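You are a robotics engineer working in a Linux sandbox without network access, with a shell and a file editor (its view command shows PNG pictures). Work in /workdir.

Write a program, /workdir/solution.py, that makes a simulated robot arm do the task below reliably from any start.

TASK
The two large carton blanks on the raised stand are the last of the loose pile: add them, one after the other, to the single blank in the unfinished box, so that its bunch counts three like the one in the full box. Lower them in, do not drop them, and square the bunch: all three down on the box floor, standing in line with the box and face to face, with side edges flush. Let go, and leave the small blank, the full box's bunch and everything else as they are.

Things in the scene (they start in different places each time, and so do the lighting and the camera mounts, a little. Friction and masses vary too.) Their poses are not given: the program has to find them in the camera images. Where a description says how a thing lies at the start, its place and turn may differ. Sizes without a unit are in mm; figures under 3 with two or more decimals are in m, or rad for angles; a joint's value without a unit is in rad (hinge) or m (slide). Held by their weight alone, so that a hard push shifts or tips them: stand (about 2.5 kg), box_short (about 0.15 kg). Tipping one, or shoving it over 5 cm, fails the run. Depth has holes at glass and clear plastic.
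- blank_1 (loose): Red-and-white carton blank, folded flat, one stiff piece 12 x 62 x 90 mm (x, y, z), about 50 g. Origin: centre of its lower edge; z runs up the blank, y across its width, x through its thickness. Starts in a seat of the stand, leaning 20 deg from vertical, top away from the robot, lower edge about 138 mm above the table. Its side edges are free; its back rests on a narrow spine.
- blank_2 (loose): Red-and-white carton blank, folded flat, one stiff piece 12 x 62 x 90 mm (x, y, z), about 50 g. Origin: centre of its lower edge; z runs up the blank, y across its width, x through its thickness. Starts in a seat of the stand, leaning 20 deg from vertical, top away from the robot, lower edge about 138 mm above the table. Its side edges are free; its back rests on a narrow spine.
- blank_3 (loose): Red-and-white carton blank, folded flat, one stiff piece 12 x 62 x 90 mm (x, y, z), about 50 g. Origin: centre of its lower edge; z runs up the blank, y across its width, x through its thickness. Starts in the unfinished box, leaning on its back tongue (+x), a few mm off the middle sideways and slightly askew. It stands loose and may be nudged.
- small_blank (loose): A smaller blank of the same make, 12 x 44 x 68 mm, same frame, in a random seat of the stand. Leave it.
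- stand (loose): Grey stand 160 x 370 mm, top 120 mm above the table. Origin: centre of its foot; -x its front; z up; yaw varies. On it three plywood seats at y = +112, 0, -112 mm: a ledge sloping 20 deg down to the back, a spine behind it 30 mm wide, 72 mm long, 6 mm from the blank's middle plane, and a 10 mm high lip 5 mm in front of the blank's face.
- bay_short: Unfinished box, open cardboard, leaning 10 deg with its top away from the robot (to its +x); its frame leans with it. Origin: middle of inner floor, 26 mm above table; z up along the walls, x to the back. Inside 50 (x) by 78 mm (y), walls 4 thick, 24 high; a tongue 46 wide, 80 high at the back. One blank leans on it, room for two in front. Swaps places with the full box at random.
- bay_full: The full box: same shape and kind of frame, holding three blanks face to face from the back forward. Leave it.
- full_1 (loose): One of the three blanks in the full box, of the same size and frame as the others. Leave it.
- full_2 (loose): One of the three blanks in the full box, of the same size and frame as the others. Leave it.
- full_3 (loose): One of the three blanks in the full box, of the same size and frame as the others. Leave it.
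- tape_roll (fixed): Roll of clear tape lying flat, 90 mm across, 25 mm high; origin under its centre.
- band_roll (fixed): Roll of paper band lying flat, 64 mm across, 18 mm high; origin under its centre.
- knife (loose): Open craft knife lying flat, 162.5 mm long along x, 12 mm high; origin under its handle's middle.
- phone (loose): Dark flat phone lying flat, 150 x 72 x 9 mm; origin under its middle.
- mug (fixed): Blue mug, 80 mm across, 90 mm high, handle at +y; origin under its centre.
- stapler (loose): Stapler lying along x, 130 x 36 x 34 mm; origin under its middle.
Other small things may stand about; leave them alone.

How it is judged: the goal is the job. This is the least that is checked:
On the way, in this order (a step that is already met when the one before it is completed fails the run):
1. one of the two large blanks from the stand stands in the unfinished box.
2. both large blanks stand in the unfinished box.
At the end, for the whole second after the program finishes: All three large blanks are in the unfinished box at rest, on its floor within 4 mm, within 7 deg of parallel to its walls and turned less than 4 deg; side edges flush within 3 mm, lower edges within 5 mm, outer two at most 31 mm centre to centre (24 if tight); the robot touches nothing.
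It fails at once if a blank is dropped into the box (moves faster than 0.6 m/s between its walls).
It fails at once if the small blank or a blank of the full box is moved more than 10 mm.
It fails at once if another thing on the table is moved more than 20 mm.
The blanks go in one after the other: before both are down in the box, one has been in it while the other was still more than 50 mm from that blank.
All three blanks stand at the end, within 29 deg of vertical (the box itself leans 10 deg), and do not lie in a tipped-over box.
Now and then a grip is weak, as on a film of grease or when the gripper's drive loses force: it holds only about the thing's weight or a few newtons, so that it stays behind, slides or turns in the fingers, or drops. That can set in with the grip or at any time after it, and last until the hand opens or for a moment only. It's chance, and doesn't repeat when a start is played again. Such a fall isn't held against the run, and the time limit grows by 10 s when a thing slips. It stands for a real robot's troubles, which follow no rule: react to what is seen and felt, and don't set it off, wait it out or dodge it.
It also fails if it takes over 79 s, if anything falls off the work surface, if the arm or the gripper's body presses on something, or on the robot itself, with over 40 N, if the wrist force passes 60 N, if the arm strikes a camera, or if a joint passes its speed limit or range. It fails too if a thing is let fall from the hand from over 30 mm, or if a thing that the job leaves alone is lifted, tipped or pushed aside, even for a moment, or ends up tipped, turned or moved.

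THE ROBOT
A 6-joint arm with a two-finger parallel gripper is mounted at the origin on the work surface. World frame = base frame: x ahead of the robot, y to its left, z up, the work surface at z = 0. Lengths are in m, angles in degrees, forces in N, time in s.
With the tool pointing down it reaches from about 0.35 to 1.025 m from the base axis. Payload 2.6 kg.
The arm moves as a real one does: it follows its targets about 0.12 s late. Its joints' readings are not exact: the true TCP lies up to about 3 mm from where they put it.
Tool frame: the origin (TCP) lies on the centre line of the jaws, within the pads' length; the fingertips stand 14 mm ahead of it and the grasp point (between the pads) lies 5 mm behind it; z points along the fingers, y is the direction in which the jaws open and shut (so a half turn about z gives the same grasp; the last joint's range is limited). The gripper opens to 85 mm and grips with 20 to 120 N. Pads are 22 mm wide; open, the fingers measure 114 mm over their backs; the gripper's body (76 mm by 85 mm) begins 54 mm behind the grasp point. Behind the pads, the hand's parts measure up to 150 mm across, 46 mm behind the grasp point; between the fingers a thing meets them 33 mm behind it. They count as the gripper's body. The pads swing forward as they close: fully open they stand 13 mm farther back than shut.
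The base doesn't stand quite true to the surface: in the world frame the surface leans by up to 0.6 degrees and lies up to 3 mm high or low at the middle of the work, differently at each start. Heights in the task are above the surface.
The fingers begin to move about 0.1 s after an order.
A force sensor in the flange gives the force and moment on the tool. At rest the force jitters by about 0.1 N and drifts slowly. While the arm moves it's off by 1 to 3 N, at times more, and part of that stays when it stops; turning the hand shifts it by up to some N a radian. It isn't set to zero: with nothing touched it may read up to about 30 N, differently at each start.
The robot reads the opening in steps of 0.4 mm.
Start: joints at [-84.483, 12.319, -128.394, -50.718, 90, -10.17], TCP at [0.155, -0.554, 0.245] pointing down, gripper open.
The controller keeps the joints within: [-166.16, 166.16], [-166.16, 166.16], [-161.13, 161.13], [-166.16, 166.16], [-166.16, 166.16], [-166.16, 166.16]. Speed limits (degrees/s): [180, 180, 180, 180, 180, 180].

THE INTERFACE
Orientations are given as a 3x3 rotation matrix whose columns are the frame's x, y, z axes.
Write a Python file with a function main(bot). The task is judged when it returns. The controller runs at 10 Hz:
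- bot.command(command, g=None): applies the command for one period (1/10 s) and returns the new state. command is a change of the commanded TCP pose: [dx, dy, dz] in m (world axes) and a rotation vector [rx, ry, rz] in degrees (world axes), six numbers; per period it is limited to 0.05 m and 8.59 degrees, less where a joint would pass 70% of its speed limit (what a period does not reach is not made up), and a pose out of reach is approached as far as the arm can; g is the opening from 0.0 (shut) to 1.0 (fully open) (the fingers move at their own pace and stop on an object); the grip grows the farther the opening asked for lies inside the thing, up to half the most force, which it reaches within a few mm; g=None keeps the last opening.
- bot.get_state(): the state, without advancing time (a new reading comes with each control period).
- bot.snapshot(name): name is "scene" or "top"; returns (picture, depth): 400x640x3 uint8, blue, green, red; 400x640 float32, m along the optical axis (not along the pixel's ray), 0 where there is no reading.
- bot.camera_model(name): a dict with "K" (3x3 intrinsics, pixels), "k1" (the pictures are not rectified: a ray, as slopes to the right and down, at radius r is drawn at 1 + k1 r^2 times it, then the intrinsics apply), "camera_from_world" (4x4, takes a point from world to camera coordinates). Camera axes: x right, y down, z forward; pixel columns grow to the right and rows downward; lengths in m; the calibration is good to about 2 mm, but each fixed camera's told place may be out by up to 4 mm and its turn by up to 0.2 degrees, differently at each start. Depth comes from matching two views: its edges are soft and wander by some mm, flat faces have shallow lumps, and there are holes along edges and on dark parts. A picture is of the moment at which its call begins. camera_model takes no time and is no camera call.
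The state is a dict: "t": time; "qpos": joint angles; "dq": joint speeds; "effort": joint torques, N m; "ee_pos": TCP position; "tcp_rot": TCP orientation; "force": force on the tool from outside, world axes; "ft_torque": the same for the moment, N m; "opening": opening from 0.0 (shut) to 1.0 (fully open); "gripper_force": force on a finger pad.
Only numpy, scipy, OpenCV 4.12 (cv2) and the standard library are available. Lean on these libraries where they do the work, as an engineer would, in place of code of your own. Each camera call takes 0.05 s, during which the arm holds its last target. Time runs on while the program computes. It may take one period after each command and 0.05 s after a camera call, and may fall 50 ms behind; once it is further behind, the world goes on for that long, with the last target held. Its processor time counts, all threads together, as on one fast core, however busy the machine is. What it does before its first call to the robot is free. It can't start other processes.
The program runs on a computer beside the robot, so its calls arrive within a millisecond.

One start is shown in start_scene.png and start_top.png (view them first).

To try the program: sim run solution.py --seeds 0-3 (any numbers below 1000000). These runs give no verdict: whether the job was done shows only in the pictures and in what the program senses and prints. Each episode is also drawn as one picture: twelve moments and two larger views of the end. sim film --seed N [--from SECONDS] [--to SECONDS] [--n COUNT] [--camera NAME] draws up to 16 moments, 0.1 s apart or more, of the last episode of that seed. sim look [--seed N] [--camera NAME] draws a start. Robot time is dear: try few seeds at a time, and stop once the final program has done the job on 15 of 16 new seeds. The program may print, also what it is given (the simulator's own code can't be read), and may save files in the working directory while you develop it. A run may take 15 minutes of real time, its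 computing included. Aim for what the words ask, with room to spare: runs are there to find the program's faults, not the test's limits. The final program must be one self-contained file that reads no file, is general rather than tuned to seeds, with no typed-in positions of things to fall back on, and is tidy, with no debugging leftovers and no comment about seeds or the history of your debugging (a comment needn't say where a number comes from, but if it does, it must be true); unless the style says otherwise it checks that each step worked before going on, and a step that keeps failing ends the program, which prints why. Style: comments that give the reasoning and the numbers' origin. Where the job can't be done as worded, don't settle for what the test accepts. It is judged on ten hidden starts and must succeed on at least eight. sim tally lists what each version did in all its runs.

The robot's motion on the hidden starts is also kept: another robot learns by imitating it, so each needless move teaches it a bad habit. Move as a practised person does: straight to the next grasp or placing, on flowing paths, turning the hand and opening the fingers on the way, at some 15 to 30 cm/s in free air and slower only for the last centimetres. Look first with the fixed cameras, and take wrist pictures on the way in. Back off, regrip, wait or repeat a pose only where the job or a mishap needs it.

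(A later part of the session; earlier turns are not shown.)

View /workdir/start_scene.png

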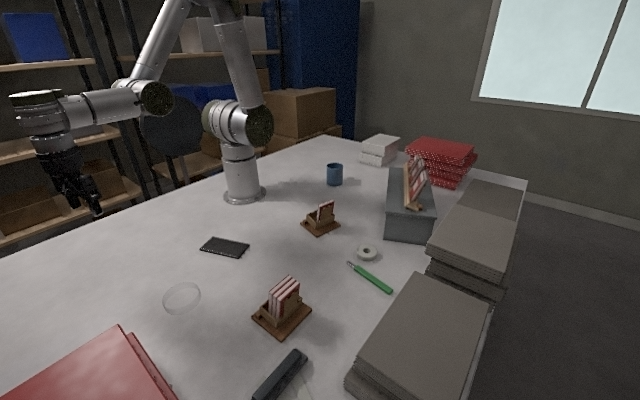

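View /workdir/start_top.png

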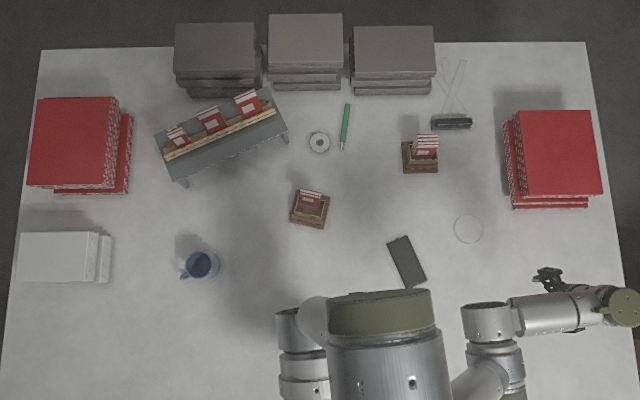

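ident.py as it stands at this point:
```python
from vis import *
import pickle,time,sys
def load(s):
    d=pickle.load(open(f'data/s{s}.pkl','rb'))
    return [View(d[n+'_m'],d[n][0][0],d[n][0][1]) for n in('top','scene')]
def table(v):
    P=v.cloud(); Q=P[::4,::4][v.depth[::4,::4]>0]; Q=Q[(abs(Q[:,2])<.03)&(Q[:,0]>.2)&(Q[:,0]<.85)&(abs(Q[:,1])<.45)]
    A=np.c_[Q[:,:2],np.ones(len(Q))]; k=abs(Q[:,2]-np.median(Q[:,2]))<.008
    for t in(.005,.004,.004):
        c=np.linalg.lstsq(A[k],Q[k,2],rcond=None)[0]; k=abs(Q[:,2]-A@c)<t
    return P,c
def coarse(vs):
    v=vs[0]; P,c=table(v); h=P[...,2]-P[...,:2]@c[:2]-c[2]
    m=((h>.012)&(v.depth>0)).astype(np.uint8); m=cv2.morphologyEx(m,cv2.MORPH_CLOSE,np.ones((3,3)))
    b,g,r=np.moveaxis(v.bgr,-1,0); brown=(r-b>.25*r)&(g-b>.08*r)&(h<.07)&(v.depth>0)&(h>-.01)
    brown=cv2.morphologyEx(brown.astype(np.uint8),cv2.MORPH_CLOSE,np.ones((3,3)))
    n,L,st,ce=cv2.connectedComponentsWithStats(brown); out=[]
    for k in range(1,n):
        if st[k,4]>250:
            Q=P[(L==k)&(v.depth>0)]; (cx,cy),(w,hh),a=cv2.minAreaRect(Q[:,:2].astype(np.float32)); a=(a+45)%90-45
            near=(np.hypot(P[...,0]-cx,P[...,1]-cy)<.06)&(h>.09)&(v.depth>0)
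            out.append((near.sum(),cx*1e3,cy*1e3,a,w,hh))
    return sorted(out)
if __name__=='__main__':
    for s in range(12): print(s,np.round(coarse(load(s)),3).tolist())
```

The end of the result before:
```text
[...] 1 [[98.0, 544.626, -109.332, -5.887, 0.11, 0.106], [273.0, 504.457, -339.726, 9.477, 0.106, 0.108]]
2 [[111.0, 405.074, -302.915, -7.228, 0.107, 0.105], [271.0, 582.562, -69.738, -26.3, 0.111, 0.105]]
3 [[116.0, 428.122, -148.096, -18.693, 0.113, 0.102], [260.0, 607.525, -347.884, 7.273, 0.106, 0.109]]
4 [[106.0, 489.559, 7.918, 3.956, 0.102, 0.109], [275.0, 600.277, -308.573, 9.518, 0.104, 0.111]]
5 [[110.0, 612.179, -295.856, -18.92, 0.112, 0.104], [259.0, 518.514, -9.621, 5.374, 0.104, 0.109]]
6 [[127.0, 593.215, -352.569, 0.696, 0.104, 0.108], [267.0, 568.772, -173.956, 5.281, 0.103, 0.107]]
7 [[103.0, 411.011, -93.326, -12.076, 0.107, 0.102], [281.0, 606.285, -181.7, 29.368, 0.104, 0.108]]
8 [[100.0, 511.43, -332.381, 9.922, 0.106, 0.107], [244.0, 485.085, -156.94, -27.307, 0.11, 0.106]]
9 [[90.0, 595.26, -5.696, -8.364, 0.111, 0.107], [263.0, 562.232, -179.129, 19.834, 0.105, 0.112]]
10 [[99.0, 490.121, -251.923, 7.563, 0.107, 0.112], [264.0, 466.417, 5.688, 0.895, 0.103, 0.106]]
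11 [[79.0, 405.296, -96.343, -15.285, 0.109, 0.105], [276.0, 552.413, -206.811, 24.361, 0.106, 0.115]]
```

```bash
cd /workdir; cat > ident2.py <<'E'
from ident import *
names='px0 px1 phw pth bx0 bx1 bhw btop floor skin band0 band1 ly0 ly1 lz0 lz1'.split()
S=np.array([-55,45,50,6,-42,-30,45,16,4,1.5,68,86,-12,22,30,56.])
def blank(s): return [cuboid((-6,6),(-31,31),(0,90)),cuboid((-6+s[9],6-s[9]),(-31.05,31.05),(-.05,90.05)),cuboid((-6.05,-5),(-30.95,30.95),s[10:12]),cuboid((-6.05,-5),s[12:14],s[14:16])]
def box(s):
    T=pose((0,0,26),lean=10); f=-s[8]
    return [cuboid(s[0:2],(-s[2],s[2]),(0,s[3])),cuboid(s[4:6],(-s[6],s[6]),(1,s[7]))]+[T@cuboid(*a) for a in [((-26,26),(-40,40),(f+.1,0)),((-29,-25),(-42.9,42.9),(f,24)),((25,29),(-42.9,42.9),(f,24)),((-28.9,28.9),(-43,-39),(f,24.05)),((-28.9,28.9),(39,43),(f,24.05)),((25,29),(-23,23),(23,80))]]
def run(seed,which,S,free):
    vs=load(seed); c=coarse(vs)[which]; nb=1+2*which
    t=(table(vs[0])[1]+table(vs[1])[1])/2
    tilt=pose(lean=-np.degrees(t[0]),roll=np.degrees(t[1]))
    def model(x):
        s=x[7+3*nb:]; F=pose(x[:3])@tilt@pose(yaw=x[3]); M=box(s)
        for k in range(nb):
            b=x[7+3*k:10+3*k]; M+=[pose((0,0,26),lean=10)@pose((b[0],b[1],0),b[2])@m for m in blank(s)]
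        M=F@np.array(M); return [pose(-x[4:7]/2)@M,pose(x[4:7]/2)@M]
    paint=[BOARD]*2+[CARD]*6+[RED,WHITE,WHITE,WHITE]*nb
    x0=np.r_[c[1]+3,c[2],0,c[3],0,0,0,np.ravel([(18.5-12.3*k,0,0) for k in range(nb)]),S]
    sg=np.r_[20,20,3,10,3.5,3.5,3.5,[1,4,2]*nb,[free]*len(S)]
    t0=time.process_time(); x,sd,e,p=fit(vs,model,paint,x0,sg,sigs=(2,2,1.5,1.5,1,1,.7,.7,.5,.5,.5,.5),show=True)
    return x,sd,e,p,time.process_time()-t0
if __name__=='__main__':
  np.set_printoptions(precision=1,suppress=True,linewidth=200)
  for it in range(3):
    R=[];ims=[]
    for seed in range(12):
        for w in(0,1):
            x,sd,e,p,t=run(seed,w,S,3); R.append(x[-len(S):])
            if it==2:
                print(seed,w,x[:-len(S)],np.array(e),round(t,2))
                if seed<3: ims+=picture(p,5)
    S=np.median(R,0); print(dict(zip(names,S.round(1).tolist())),np.std(R,0))
  cv2.imwrite('pics/f.png',sheet(ims,2))
E
export OMP_NUM_THREADS=1 OPENBLAS_NUM_THREADS=1; python ident2.py
```

View /workdir/pics/f.png

```text
{'px0': -53.4, 'px1': 53.1, 'phw': 55.5, 'pth': 3.6, 'bx0': -42.0, 'bx1': -30.2, 'bhw': 46.9, 'btop': 18.3, 'floor': 4.0, 'skin': 2.6, 'band0': 71.8, 'band1': 86.3, 'ly0': -11.5, 'ly1': 23.2, 'lz0': 27.3, 'lz1': 56.0} [0.7 0.9 0.5 1.9 2.  1.2 1.3 1.5 1.4 1.5 0.6 0.3 0.4 0.6 0.6 0.1]
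{'px0': -53.1, 'px1': 53.9, 'phw': 55.8, 'pth': 3.4, 'bx0': -42.2, 'bx1': -29.8, 'bhw': 48.0, 'btop': 19.5, 'floor': 3.9, 'skin': 2.5, 'band0': 72.6, 'band1': 86.4, 'ly0': -11.1, 'ly1': 23.7, 'lz0': 26.6, 'lz1': 56.1} [0.7 0.7 0.5 1.6 1.8 1.4 1.  1.3 1.6 1.4 0.6 0.3 0.4 0.6 0.6 0.2]
0 0 [525.4 -17.5   5.2 -16.5  -6.4   1.1   1.2  19.    5.5   0.9] [8.1 8.1] 0.31
0 1 [ 471.2 -200.     3.3    5.5   -7.     0.7    0.2   18.7    0.     0.4    6.7    0.1   -0.    -5.3    0.2   -0.1] [7.5 8.3] 0.61
1 0 [ 541.2 -111.5   -3.9   -6.4    0.8   -5.4   -0.3   19.9   -1.1    0.4] [ 8.  11.4] 0.31
1 1 [ 501.7 -341.6   -4.7    8.8   -0.4   -4.5   -2.    19.1   -0.7    0.3    7.    -0.7   -0.    -4.9   -0.4    0.2] [6.6 8.2] 0.68
2 0 [ 402.7 -302.8   -0.4   -7.    -2.3    1.5   -1.2   19.1    1.5   -1. ] [ 7.6 11.2] 0.37
2 1 [580.4 -69.8   0.7 -27.   -4.4  -0.   -1.5  18.6  -1.5   0.4   6.5  -0.8  -0.2  -5.5  -0.5  -0.4] [ 8.2 10. ] 0.64
3 0 [ 428.9 -147.2   -1.8  -17.5   -0.3    1.9   -2.8   19.     3.8    1. ] [ 8.7 10.2] 0.33
3 1 [ 608.3 -347.7   -1.8    7.1   -1.9    4.4   -0.7   19.4   -1.3    0.4    7.3   -1.2   -0.    -4.7   -1.    -0. ] [8.  9.3] 0.75
4 0 [490.1   8.9   2.2   2.8  -0.8   1.    2.3  18.    6.1  -0.4] [7.  9.6] 0.35
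4 1 [ 599.3 -305.5    0.7   11.    -0.7    4.1   -0.5   18.7   -0.6    0.1    6.3   -0.5    0.3   -5.5   -0.4   -0.5] [8.3 8.8] 0.74
5 0 [ 610.8 -294.1   -2.6  -17.     1.9    0.5   -1.9   20.     5.6    0.9] [ 7.8 11.8] 0.42
5 1 [516.8  -8.7  -2.1   4.7  -0.8   1.6  -1.8  18.8  -0.1   0.6   6.7  -0.1   0.4  -5.1   0.2  -0.1] [ 7.6 11.4] 0.57
6 0 [ 589.8 -352.3    2.3    0.9    0.4    2.5    1.3   20.8    2.7    0.2] [5.4 7.9] 0.4
6 1 [ 569.1 -172.1   -0.1    5.8   -0.5    2.7    2.    18.7   -0.1    0.5    6.7    0.     0.1   -5.3    0.2    0.2] [5.8 7.6] 0.65
7 0 [410.7 -90.3   0.5 -12.5  -0.5   4.1  -0.6  19.1   4.3   0.2] [8.3 7.8] 0.37
7 1 [ 606.5 -180.4   -0.1   28.1   -0.7    3.5   -1.3   19.    -1.7   -0.1    7.    -0.6    0.    -5.    -0.7   -0. ] [9.6 8.8] 0.74
8 0 [ 512.9 -335.4   -2.     8.7    3.     2.2   -0.7   18.9   -0.9    0.2] [7.9 6.3] 0.4
8 1 [ 488.  -156.4   -2.   -27.2    4.     1.5   -1.5   18.6   -0.5    0.1    6.5   -0.5    0.    -5.5   -0.3   -0.1] [7.  6.6] 0.6
9 0 [589.2  -4.6   1.3  -9.3  -6.4   1.2  -2.7  19.    0.2  -0. ] [ 8.  11.6] 0.33
9 1 [ 558.6 -177.3    0.    21.    -7.7    1.3    0.    18.7   -1.2    0.3    6.8   -1.    -0.4   -5.2   -0.8   -0.7] [ 8.2 12.1] 0.66
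10 0 [ 488.4 -247.9    0.4    7.1    0.6    5.5   -1.9   19.     1.6    1.3] [6.6 9. ] 0.37
10 1 [466.    7.1   1.1   1.5   1.    3.9   0.8  18.8   0.    0.4   6.9   0.1   0.1  -5.4  -0.1   0.4] [4.8 7.8] 0.57
11 0 [406.4 -97.   -2.2 -15.1   0.4  -0.7  -0.5  19.    2.    0.8] [7.3 9.6] 0.34
11 1 [ 556.5 -209.3   -1.6   24.9    2.3   -2.9    2.8   18.7    0.1   -0.2    6.6   -0.    -0.4   -5.3   -0.2   -0.2] [8.7 9.9] 0.6
{'px0': -53.0, 'px1': 53.9, 'phw': 55.8, 'pth': 3.4, 'bx0': -42.0, 'bx1': -29.4, 'bhw': 48.6, 'btop': 20.2, 'floor': 3.7, 'skin': 2.5, 'band0': 72.9, 'band1': 86.4, 'ly0': -11.0, 'ly1': 23.9, 'lz0': 26.5, 'lz1': 56.3} [0.7 0.7 0.5 1.5 1.7 1.1 0.9 1.3 1.7 1.3 0.6 0.2 0.3 0.6 0.6 0.2]
```

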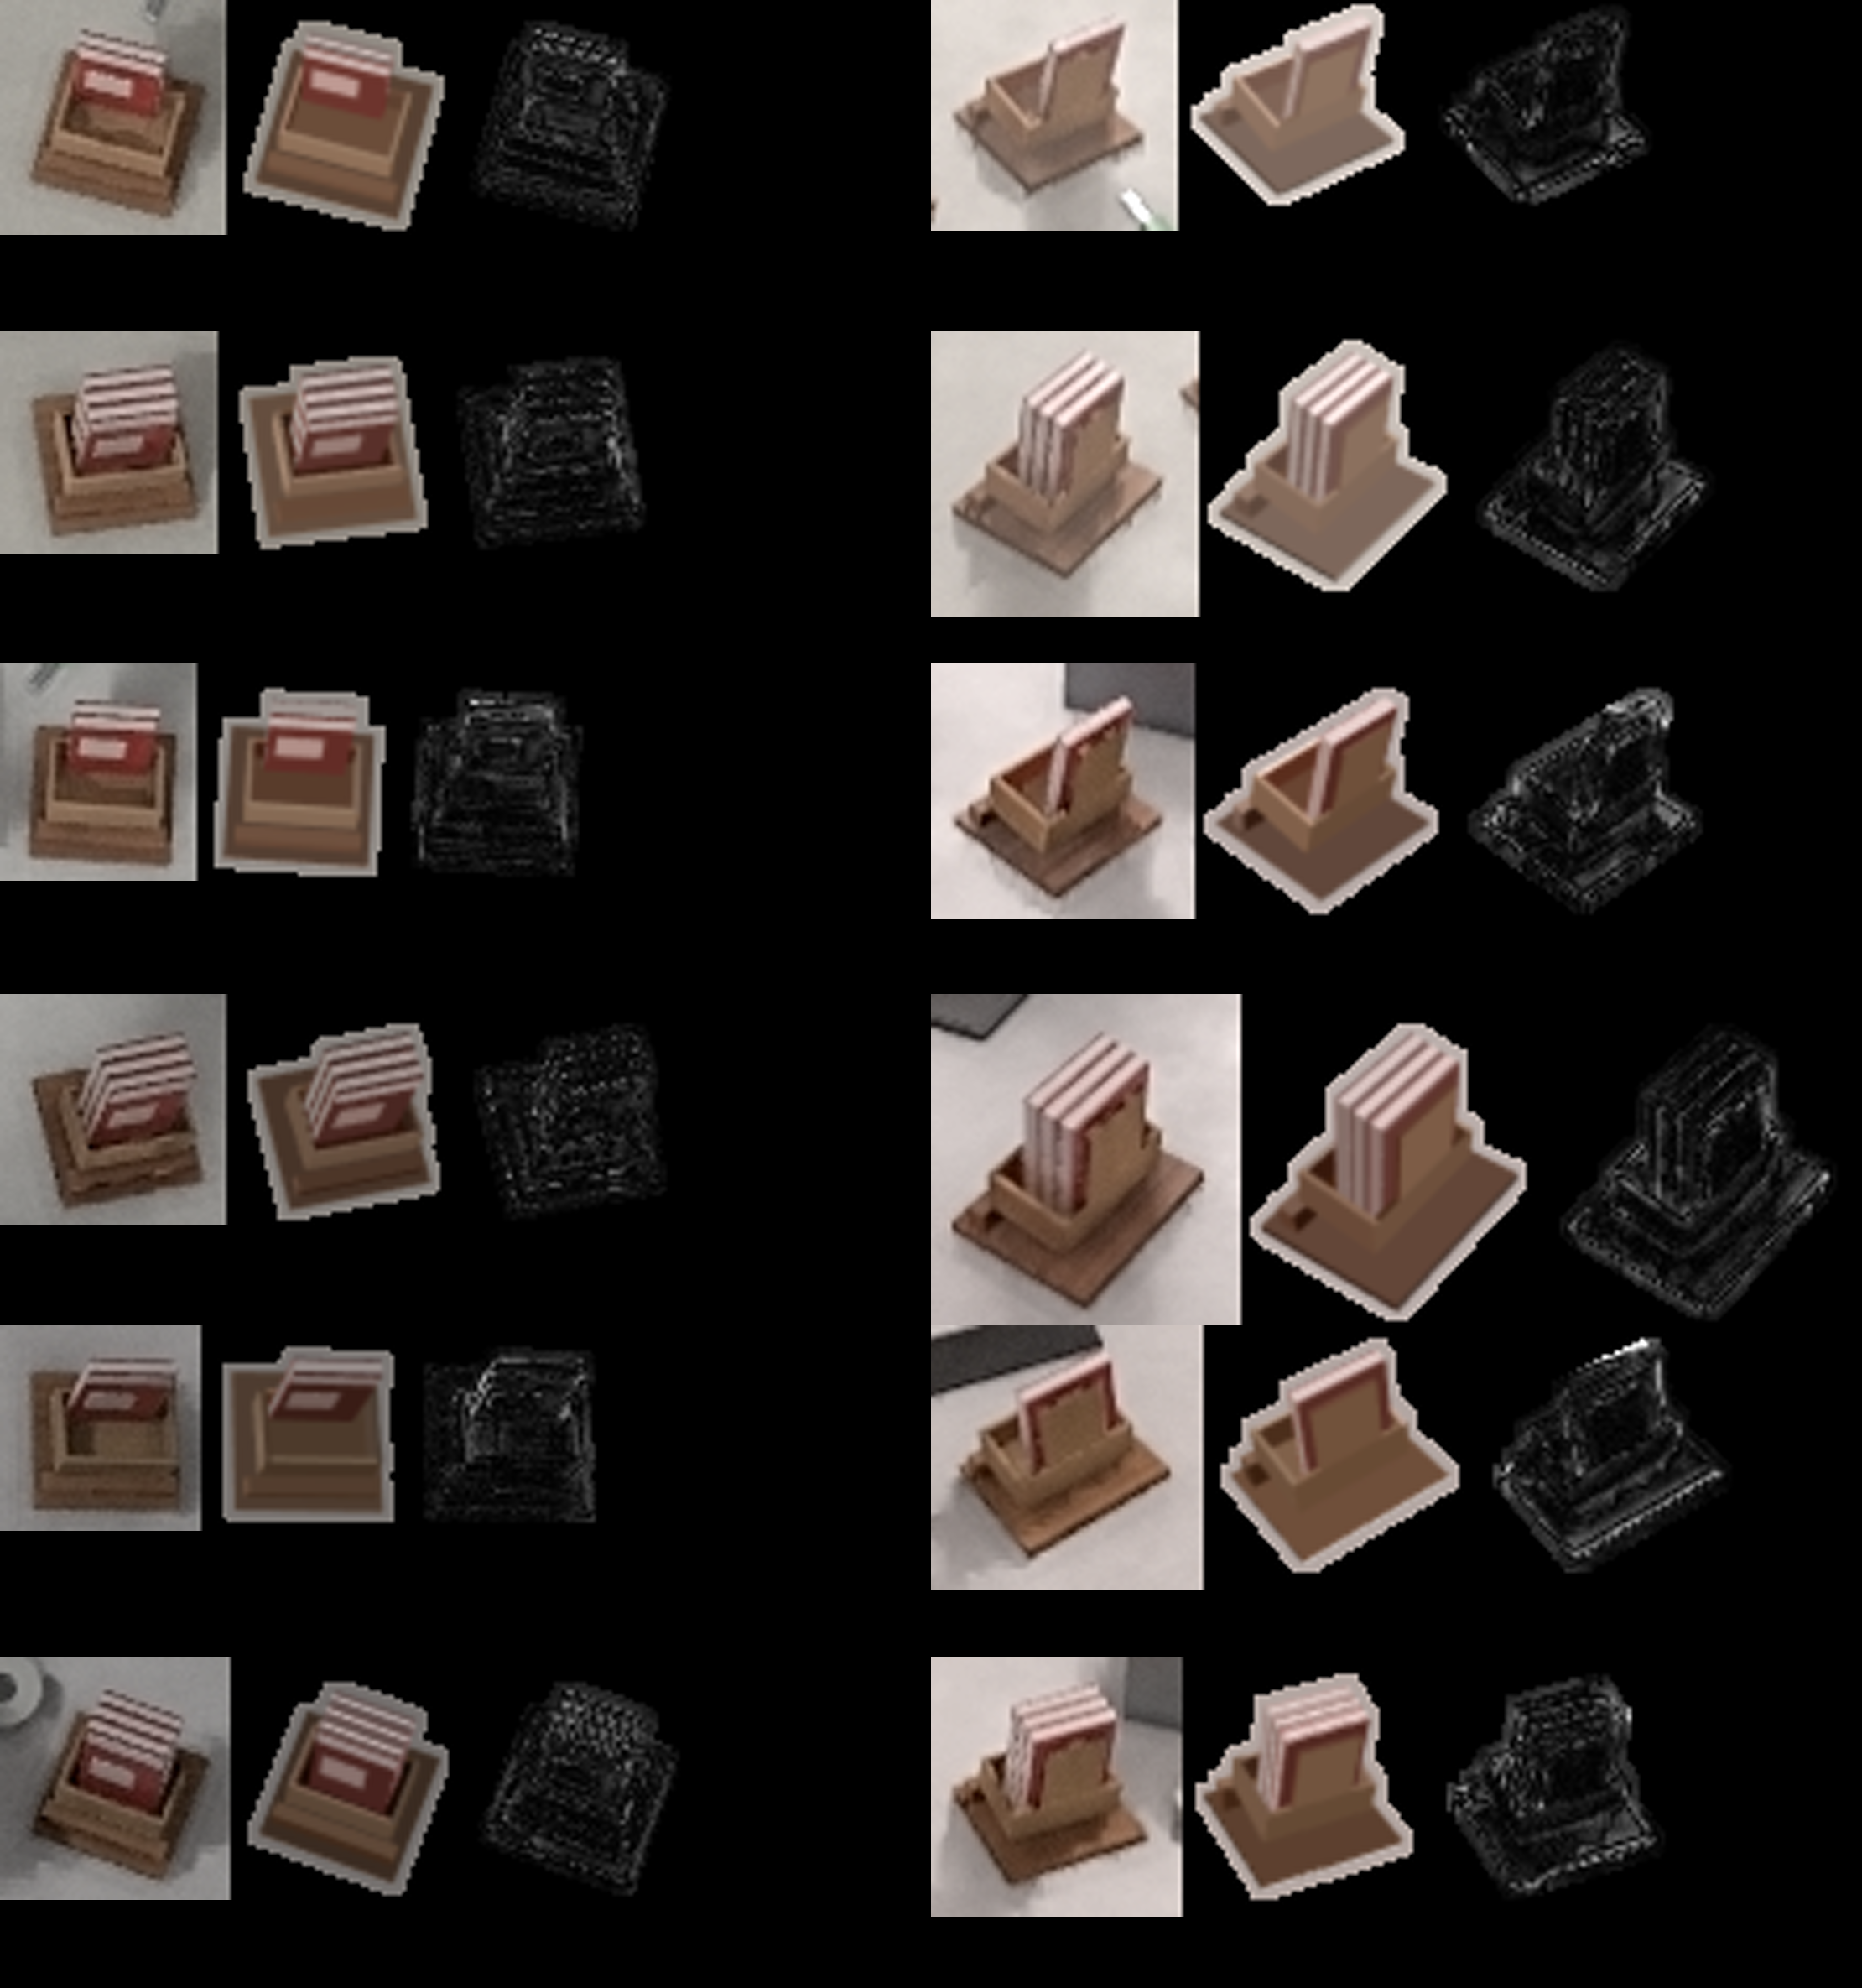

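```bash
cd /workdir; cat > ident3.py <<'E'
from ident import *
def scoarse(vs):
    v=vs[0]; P,c=table(v); h=P[...,2]-P[...,:2]@c[:2]-c[2]
    w=np.median(v.bgr[(abs(h)<.004)],0); b,g,r=np.moveaxis(v.bgr/w,-1,0)
    m=(r-b>.2*r)&(g-b>.12*r)&(h>.115)&(h<.165)&(v.depth>0)
    n,L,st,ce=cv2.connectedComponentsWithStats(cv2.morphologyEx(m.astype(np.uint8),cv2.MORPH_CLOSE,np.ones((3,3))))
    k=1+st[1:,4].argmax(); Q=P[(L==k)&m]
    (cx,cy),(w,hh),a=cv2.minAreaRect(Q[:,:2].astype(np.float32))
    if w>hh: a+=90
    a=(a+90)%180-90
    F=pose((cx*1e3,cy*1e3,0),a); L=apply(np.linalg.inv(F),P); 
    cnt=[((abs(L[...,1]-y)<.04)&(abs(L[...,0]-.03)<.04)&(h>.205)&(h<.24)&(v.depth>0)).sum() for y in(.112,0,-.112)]
    return cx*1e3,cy*1e3,a,min(w,hh)*1e3,max(w,hh)*1e3,cnt,np.sort(st[1:,4])[::-1][:3]
names='seatx lx0 lx1 lhw lth lipx0 topth spth'.split()
S=np.array([0,-22,14,155,8,-16,8,6.])
def blank(w,h): 
    a,b=w/62,h/90
    return [cuboid((-6,6),(-w/2,w/2),(0,h)),cuboid((-3.5,3.5),(-w/2-.05,w/2+.05),(-.05,h+.05)),cuboid((-6.05,-5),(-w/2+.05,w/2-.05),(73*b,86.4*b)),cuboid((-6.05,-5),(-11*a,24*a),(26.5*b,56.3*b))]
def run(seed,S,free):
    vs=load(seed); c=scoarse(vs); small=np.argmin(c[5])
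    t=(table(vs[0])[1]+table(vs[1])[1])/2
    tilt=pose(lean=-np.degrees(t[0]),roll=np.degrees(t[1]))
    def model(x):
        s=x[19:]; F=pose(x[:3])@tilt@pose(yaw=x[3]); T=pose((0,0,138),lean=20)
        M=[cuboid((-80-s[0],80-s[0]),(-185,185),(120-s[6],120)),T@cuboid(s[1:3],(-s[3],s[3]),(-s[4],0)),T@cuboid((s[5],-11),(-s[3]+.1,s[3]-.1),(-1,10))]
        for k,y in enumerate((112,0,-112)):
            b=x[7+4*k:11+4*k]; M+=[T@cuboid((6,6+s[7]),(y-15,y+15),(-1,72))]+[T@pose((b[0],y+b[1],0),b[2],b[3])@m for m in (blank(44,68) if k==small else blank(62,90))]
        M=F@np.array(M); return [pose(-x[4:7]/2)@M,pose(x[4:7]/2)@M]
    paint=[GREY,PLY,PLY]+[PLY,RED,WHITE,WHITE,WHITE]*3
    x0=np.r_[c[0],c[1],0,c[2],0,0,0,[0]*12,S]
    sg=np.r_[20,20,3,10,3.5,3.5,3.5,[1,4,2,1]*3,[free]*len(S)]
    t0=time.process_time(); x,sd,e,p=fit(vs,model,paint,x0,sg,sigs=(2,2,1.5,1.5,1,1,.7,.7,.5,.5,.5,.5),show=True)
    return x,sd,e,p,time.process_time()-t0,c
if __name__=='__main__':
  np.set_printoptions(precision=1,suppress=True,linewidth=200)
  for it in range(2):
    R=[];ims=[]
    for seed in range(12):
            x,sd,e,p,t,c=run(seed,S,5); R.append(x[-len(S):])
            if it==1:
                print(seed,np.array(c[:5]),np.array(c[5]),c[6],'\n   ',x[:-len(S)],np.array(e),round(t,2))
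                if seed in(0,3,7): ims+=picture(p,4)
    S=np.median(R,0); print(dict(zip(names,S.round(1).tolist())),np.std(R,0))
  cv2.imwrite('pics/f.png',sheet(ims,1))
E
export OMP_NUM_THREADS=1 OPENBLAS_NUM_THREADS=1; python ident3.py
```

View /workdir/pics/f.png

```text
{'seatx': 2.2, 'lx0': -24.8, 'lx1': 25.7, 'lhw': 165.2, 'lth': 9.5, 'lipx0': -17.6, 'topth': 0.9, 'spth': 6.7} [2.3 6.4 4.6 4.7 5.9 7.1 2.9 2.4]
0 [568.6 360.8  42.9  49.2 335. ] [191 146   8] [972   1   1] 
    [566.3 359.4   8.9  40.5  -3.2  -2.4   3.6   0.    3.6  -0.3  -0.3  -0.7   3.9  -0.7   0.4  -1.   -3.2  -0.3   0. ] [ 9.9 14.5] 0.93
1 [481.3 199.5  16.6  52.1 346.8] [165 166   2] [1092] 
    [474.8 195.5  -1.7  16.2   2.4  -9.8  -3.3   0.7  -0.1   0.3   0.    0.7   4.3  -0.5   0.2   0.2  -0.8   1.6   0.4] [ 8.7 16. ] 0.77
2 [577.4 262.5  18.1  52.7 352.4] [  1 106 142] [1400    2    1] 
    [573.  258.7  -0.8  17.7  -3.5  -6.3  -4.3  -0.3   2.2   0.    0.1  -0.2   1.4   0.6   0.7   0.4   1.7   2.    0.3] [10.5 15.6] 0.85
3 [563.3 132.6   6.7  49.7 339.5] [  4 133 129] [883   1   1] 
    [567.6 123.6   2.1   4.8   3.3  -5.5  -2.5  -0.2   2.1  -1.2   0.7  -0.4  -0.1  -0.2   0.2  -0.6   4.1   0.    0.1] [11.5 13. ] 0.82
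4 [502.5 289.    4.3  49.3 346. ] [123  10 137] [1001] 
    [495.7 283.5   2.8   4.1  -0.9  -0.1   2.1  -1.4  -1.   -0.4  -0.3  -1.5   0.8  -1.   -0.7  -1.3   3.1   0.5  -0.8] [ 9.4 11.6] 0.74
5 [531.5 273.9  46.3  51.1 351.8] [145 133   0] [1131    2    1] 
    [529.2 274.1   3.   44.9   4.5  -6.4  -1.4  -0.8   3.8  -0.2   0.4  -0.2   4.1   0.6   0.   -0.9   5.6  -0.7   0.3] [ 8.3 16.7] 1.05
6 [562.6 223.6  16.6  47.4 341.5] [  3 141 154] [607] 
    [557.1 217.7   0.1  16.9  -0.3  -3.3  -2.   -0.2   1.7  -0.1   0.1   0.8  -1.9   0.5  -0.1   0.8   4.5  -0.1   0.1] [ 7.3 11.9] 0.81
7 [612.4 322.6   0.4  32.4 348. ] [  4 164 134] [478   4   4] 
    [619.8 312.6   5.7  -1.4   3.   -3.   -0.5   1.3   4.5  -0.4   0.8   1.5   1.3   0.1   1.1   1.5   1.4   0.4   1.2] [11.4 13.5] 0.78
8 [438.9 272.6   5.8  44.  193. ] [ 0  0 79] [499 206 104] 
    [439.2 268.7  -0.9   6.2   1.8   3.1   0.3   0.6   0.1   0.5   0.5   1.2  -6.4   1.3   0.6   0.4   6.1  -0.4   0.3] [ 9.  14.3] 0.73
9 [585.3 310.2  38.5  49.8 347.2] [152 128   4] [1025    1    1] 
    [578.7 309.9   1.3  36.5  -5.3  -2.7   1.6   0.2   4.4  -0.1  -0.1  -0.1   0.9  -0.5   0.3  -0.3   4.4  -0.2  -0.1] [ 9.7 15.5] 0.96
10 [607.4 279.9  17.6  47.3 341.2] [  1 136 106] [604   1] 
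    [600.6 278.1   1.5  17.4   2.2  -1.6  -0.2   0.5  -2.4   0.2   0.4   1.    4.3  -0.1   0.4   0.9   2.9   0.    0.5] [ 7.2 11.9] 0.82
11 [540.7 118.8  19.1  48.9 335.7] [151   0 111] [939   2   1] 
    [541.3 111.9  -2.5  19.1   4.9 -11.6  -0.5   0.3  -3.3  -0.4   0.3  -0.2   2.9  -0.4   0.3   0.2   3.9  -0.5   0.4] [ 8.6 11.8] 0.88
{'seatx': 1.8, 'lx0': -25.1, 'lx1': 30.6, 'lhw': 170.0, 'lth': 10.1, 'lipx0': -17.9, 'topth': 1.1, 'spth': 6.8} [1.9 7.1 5.2 3.5 5.1 6.9 1.3 2.8]
```

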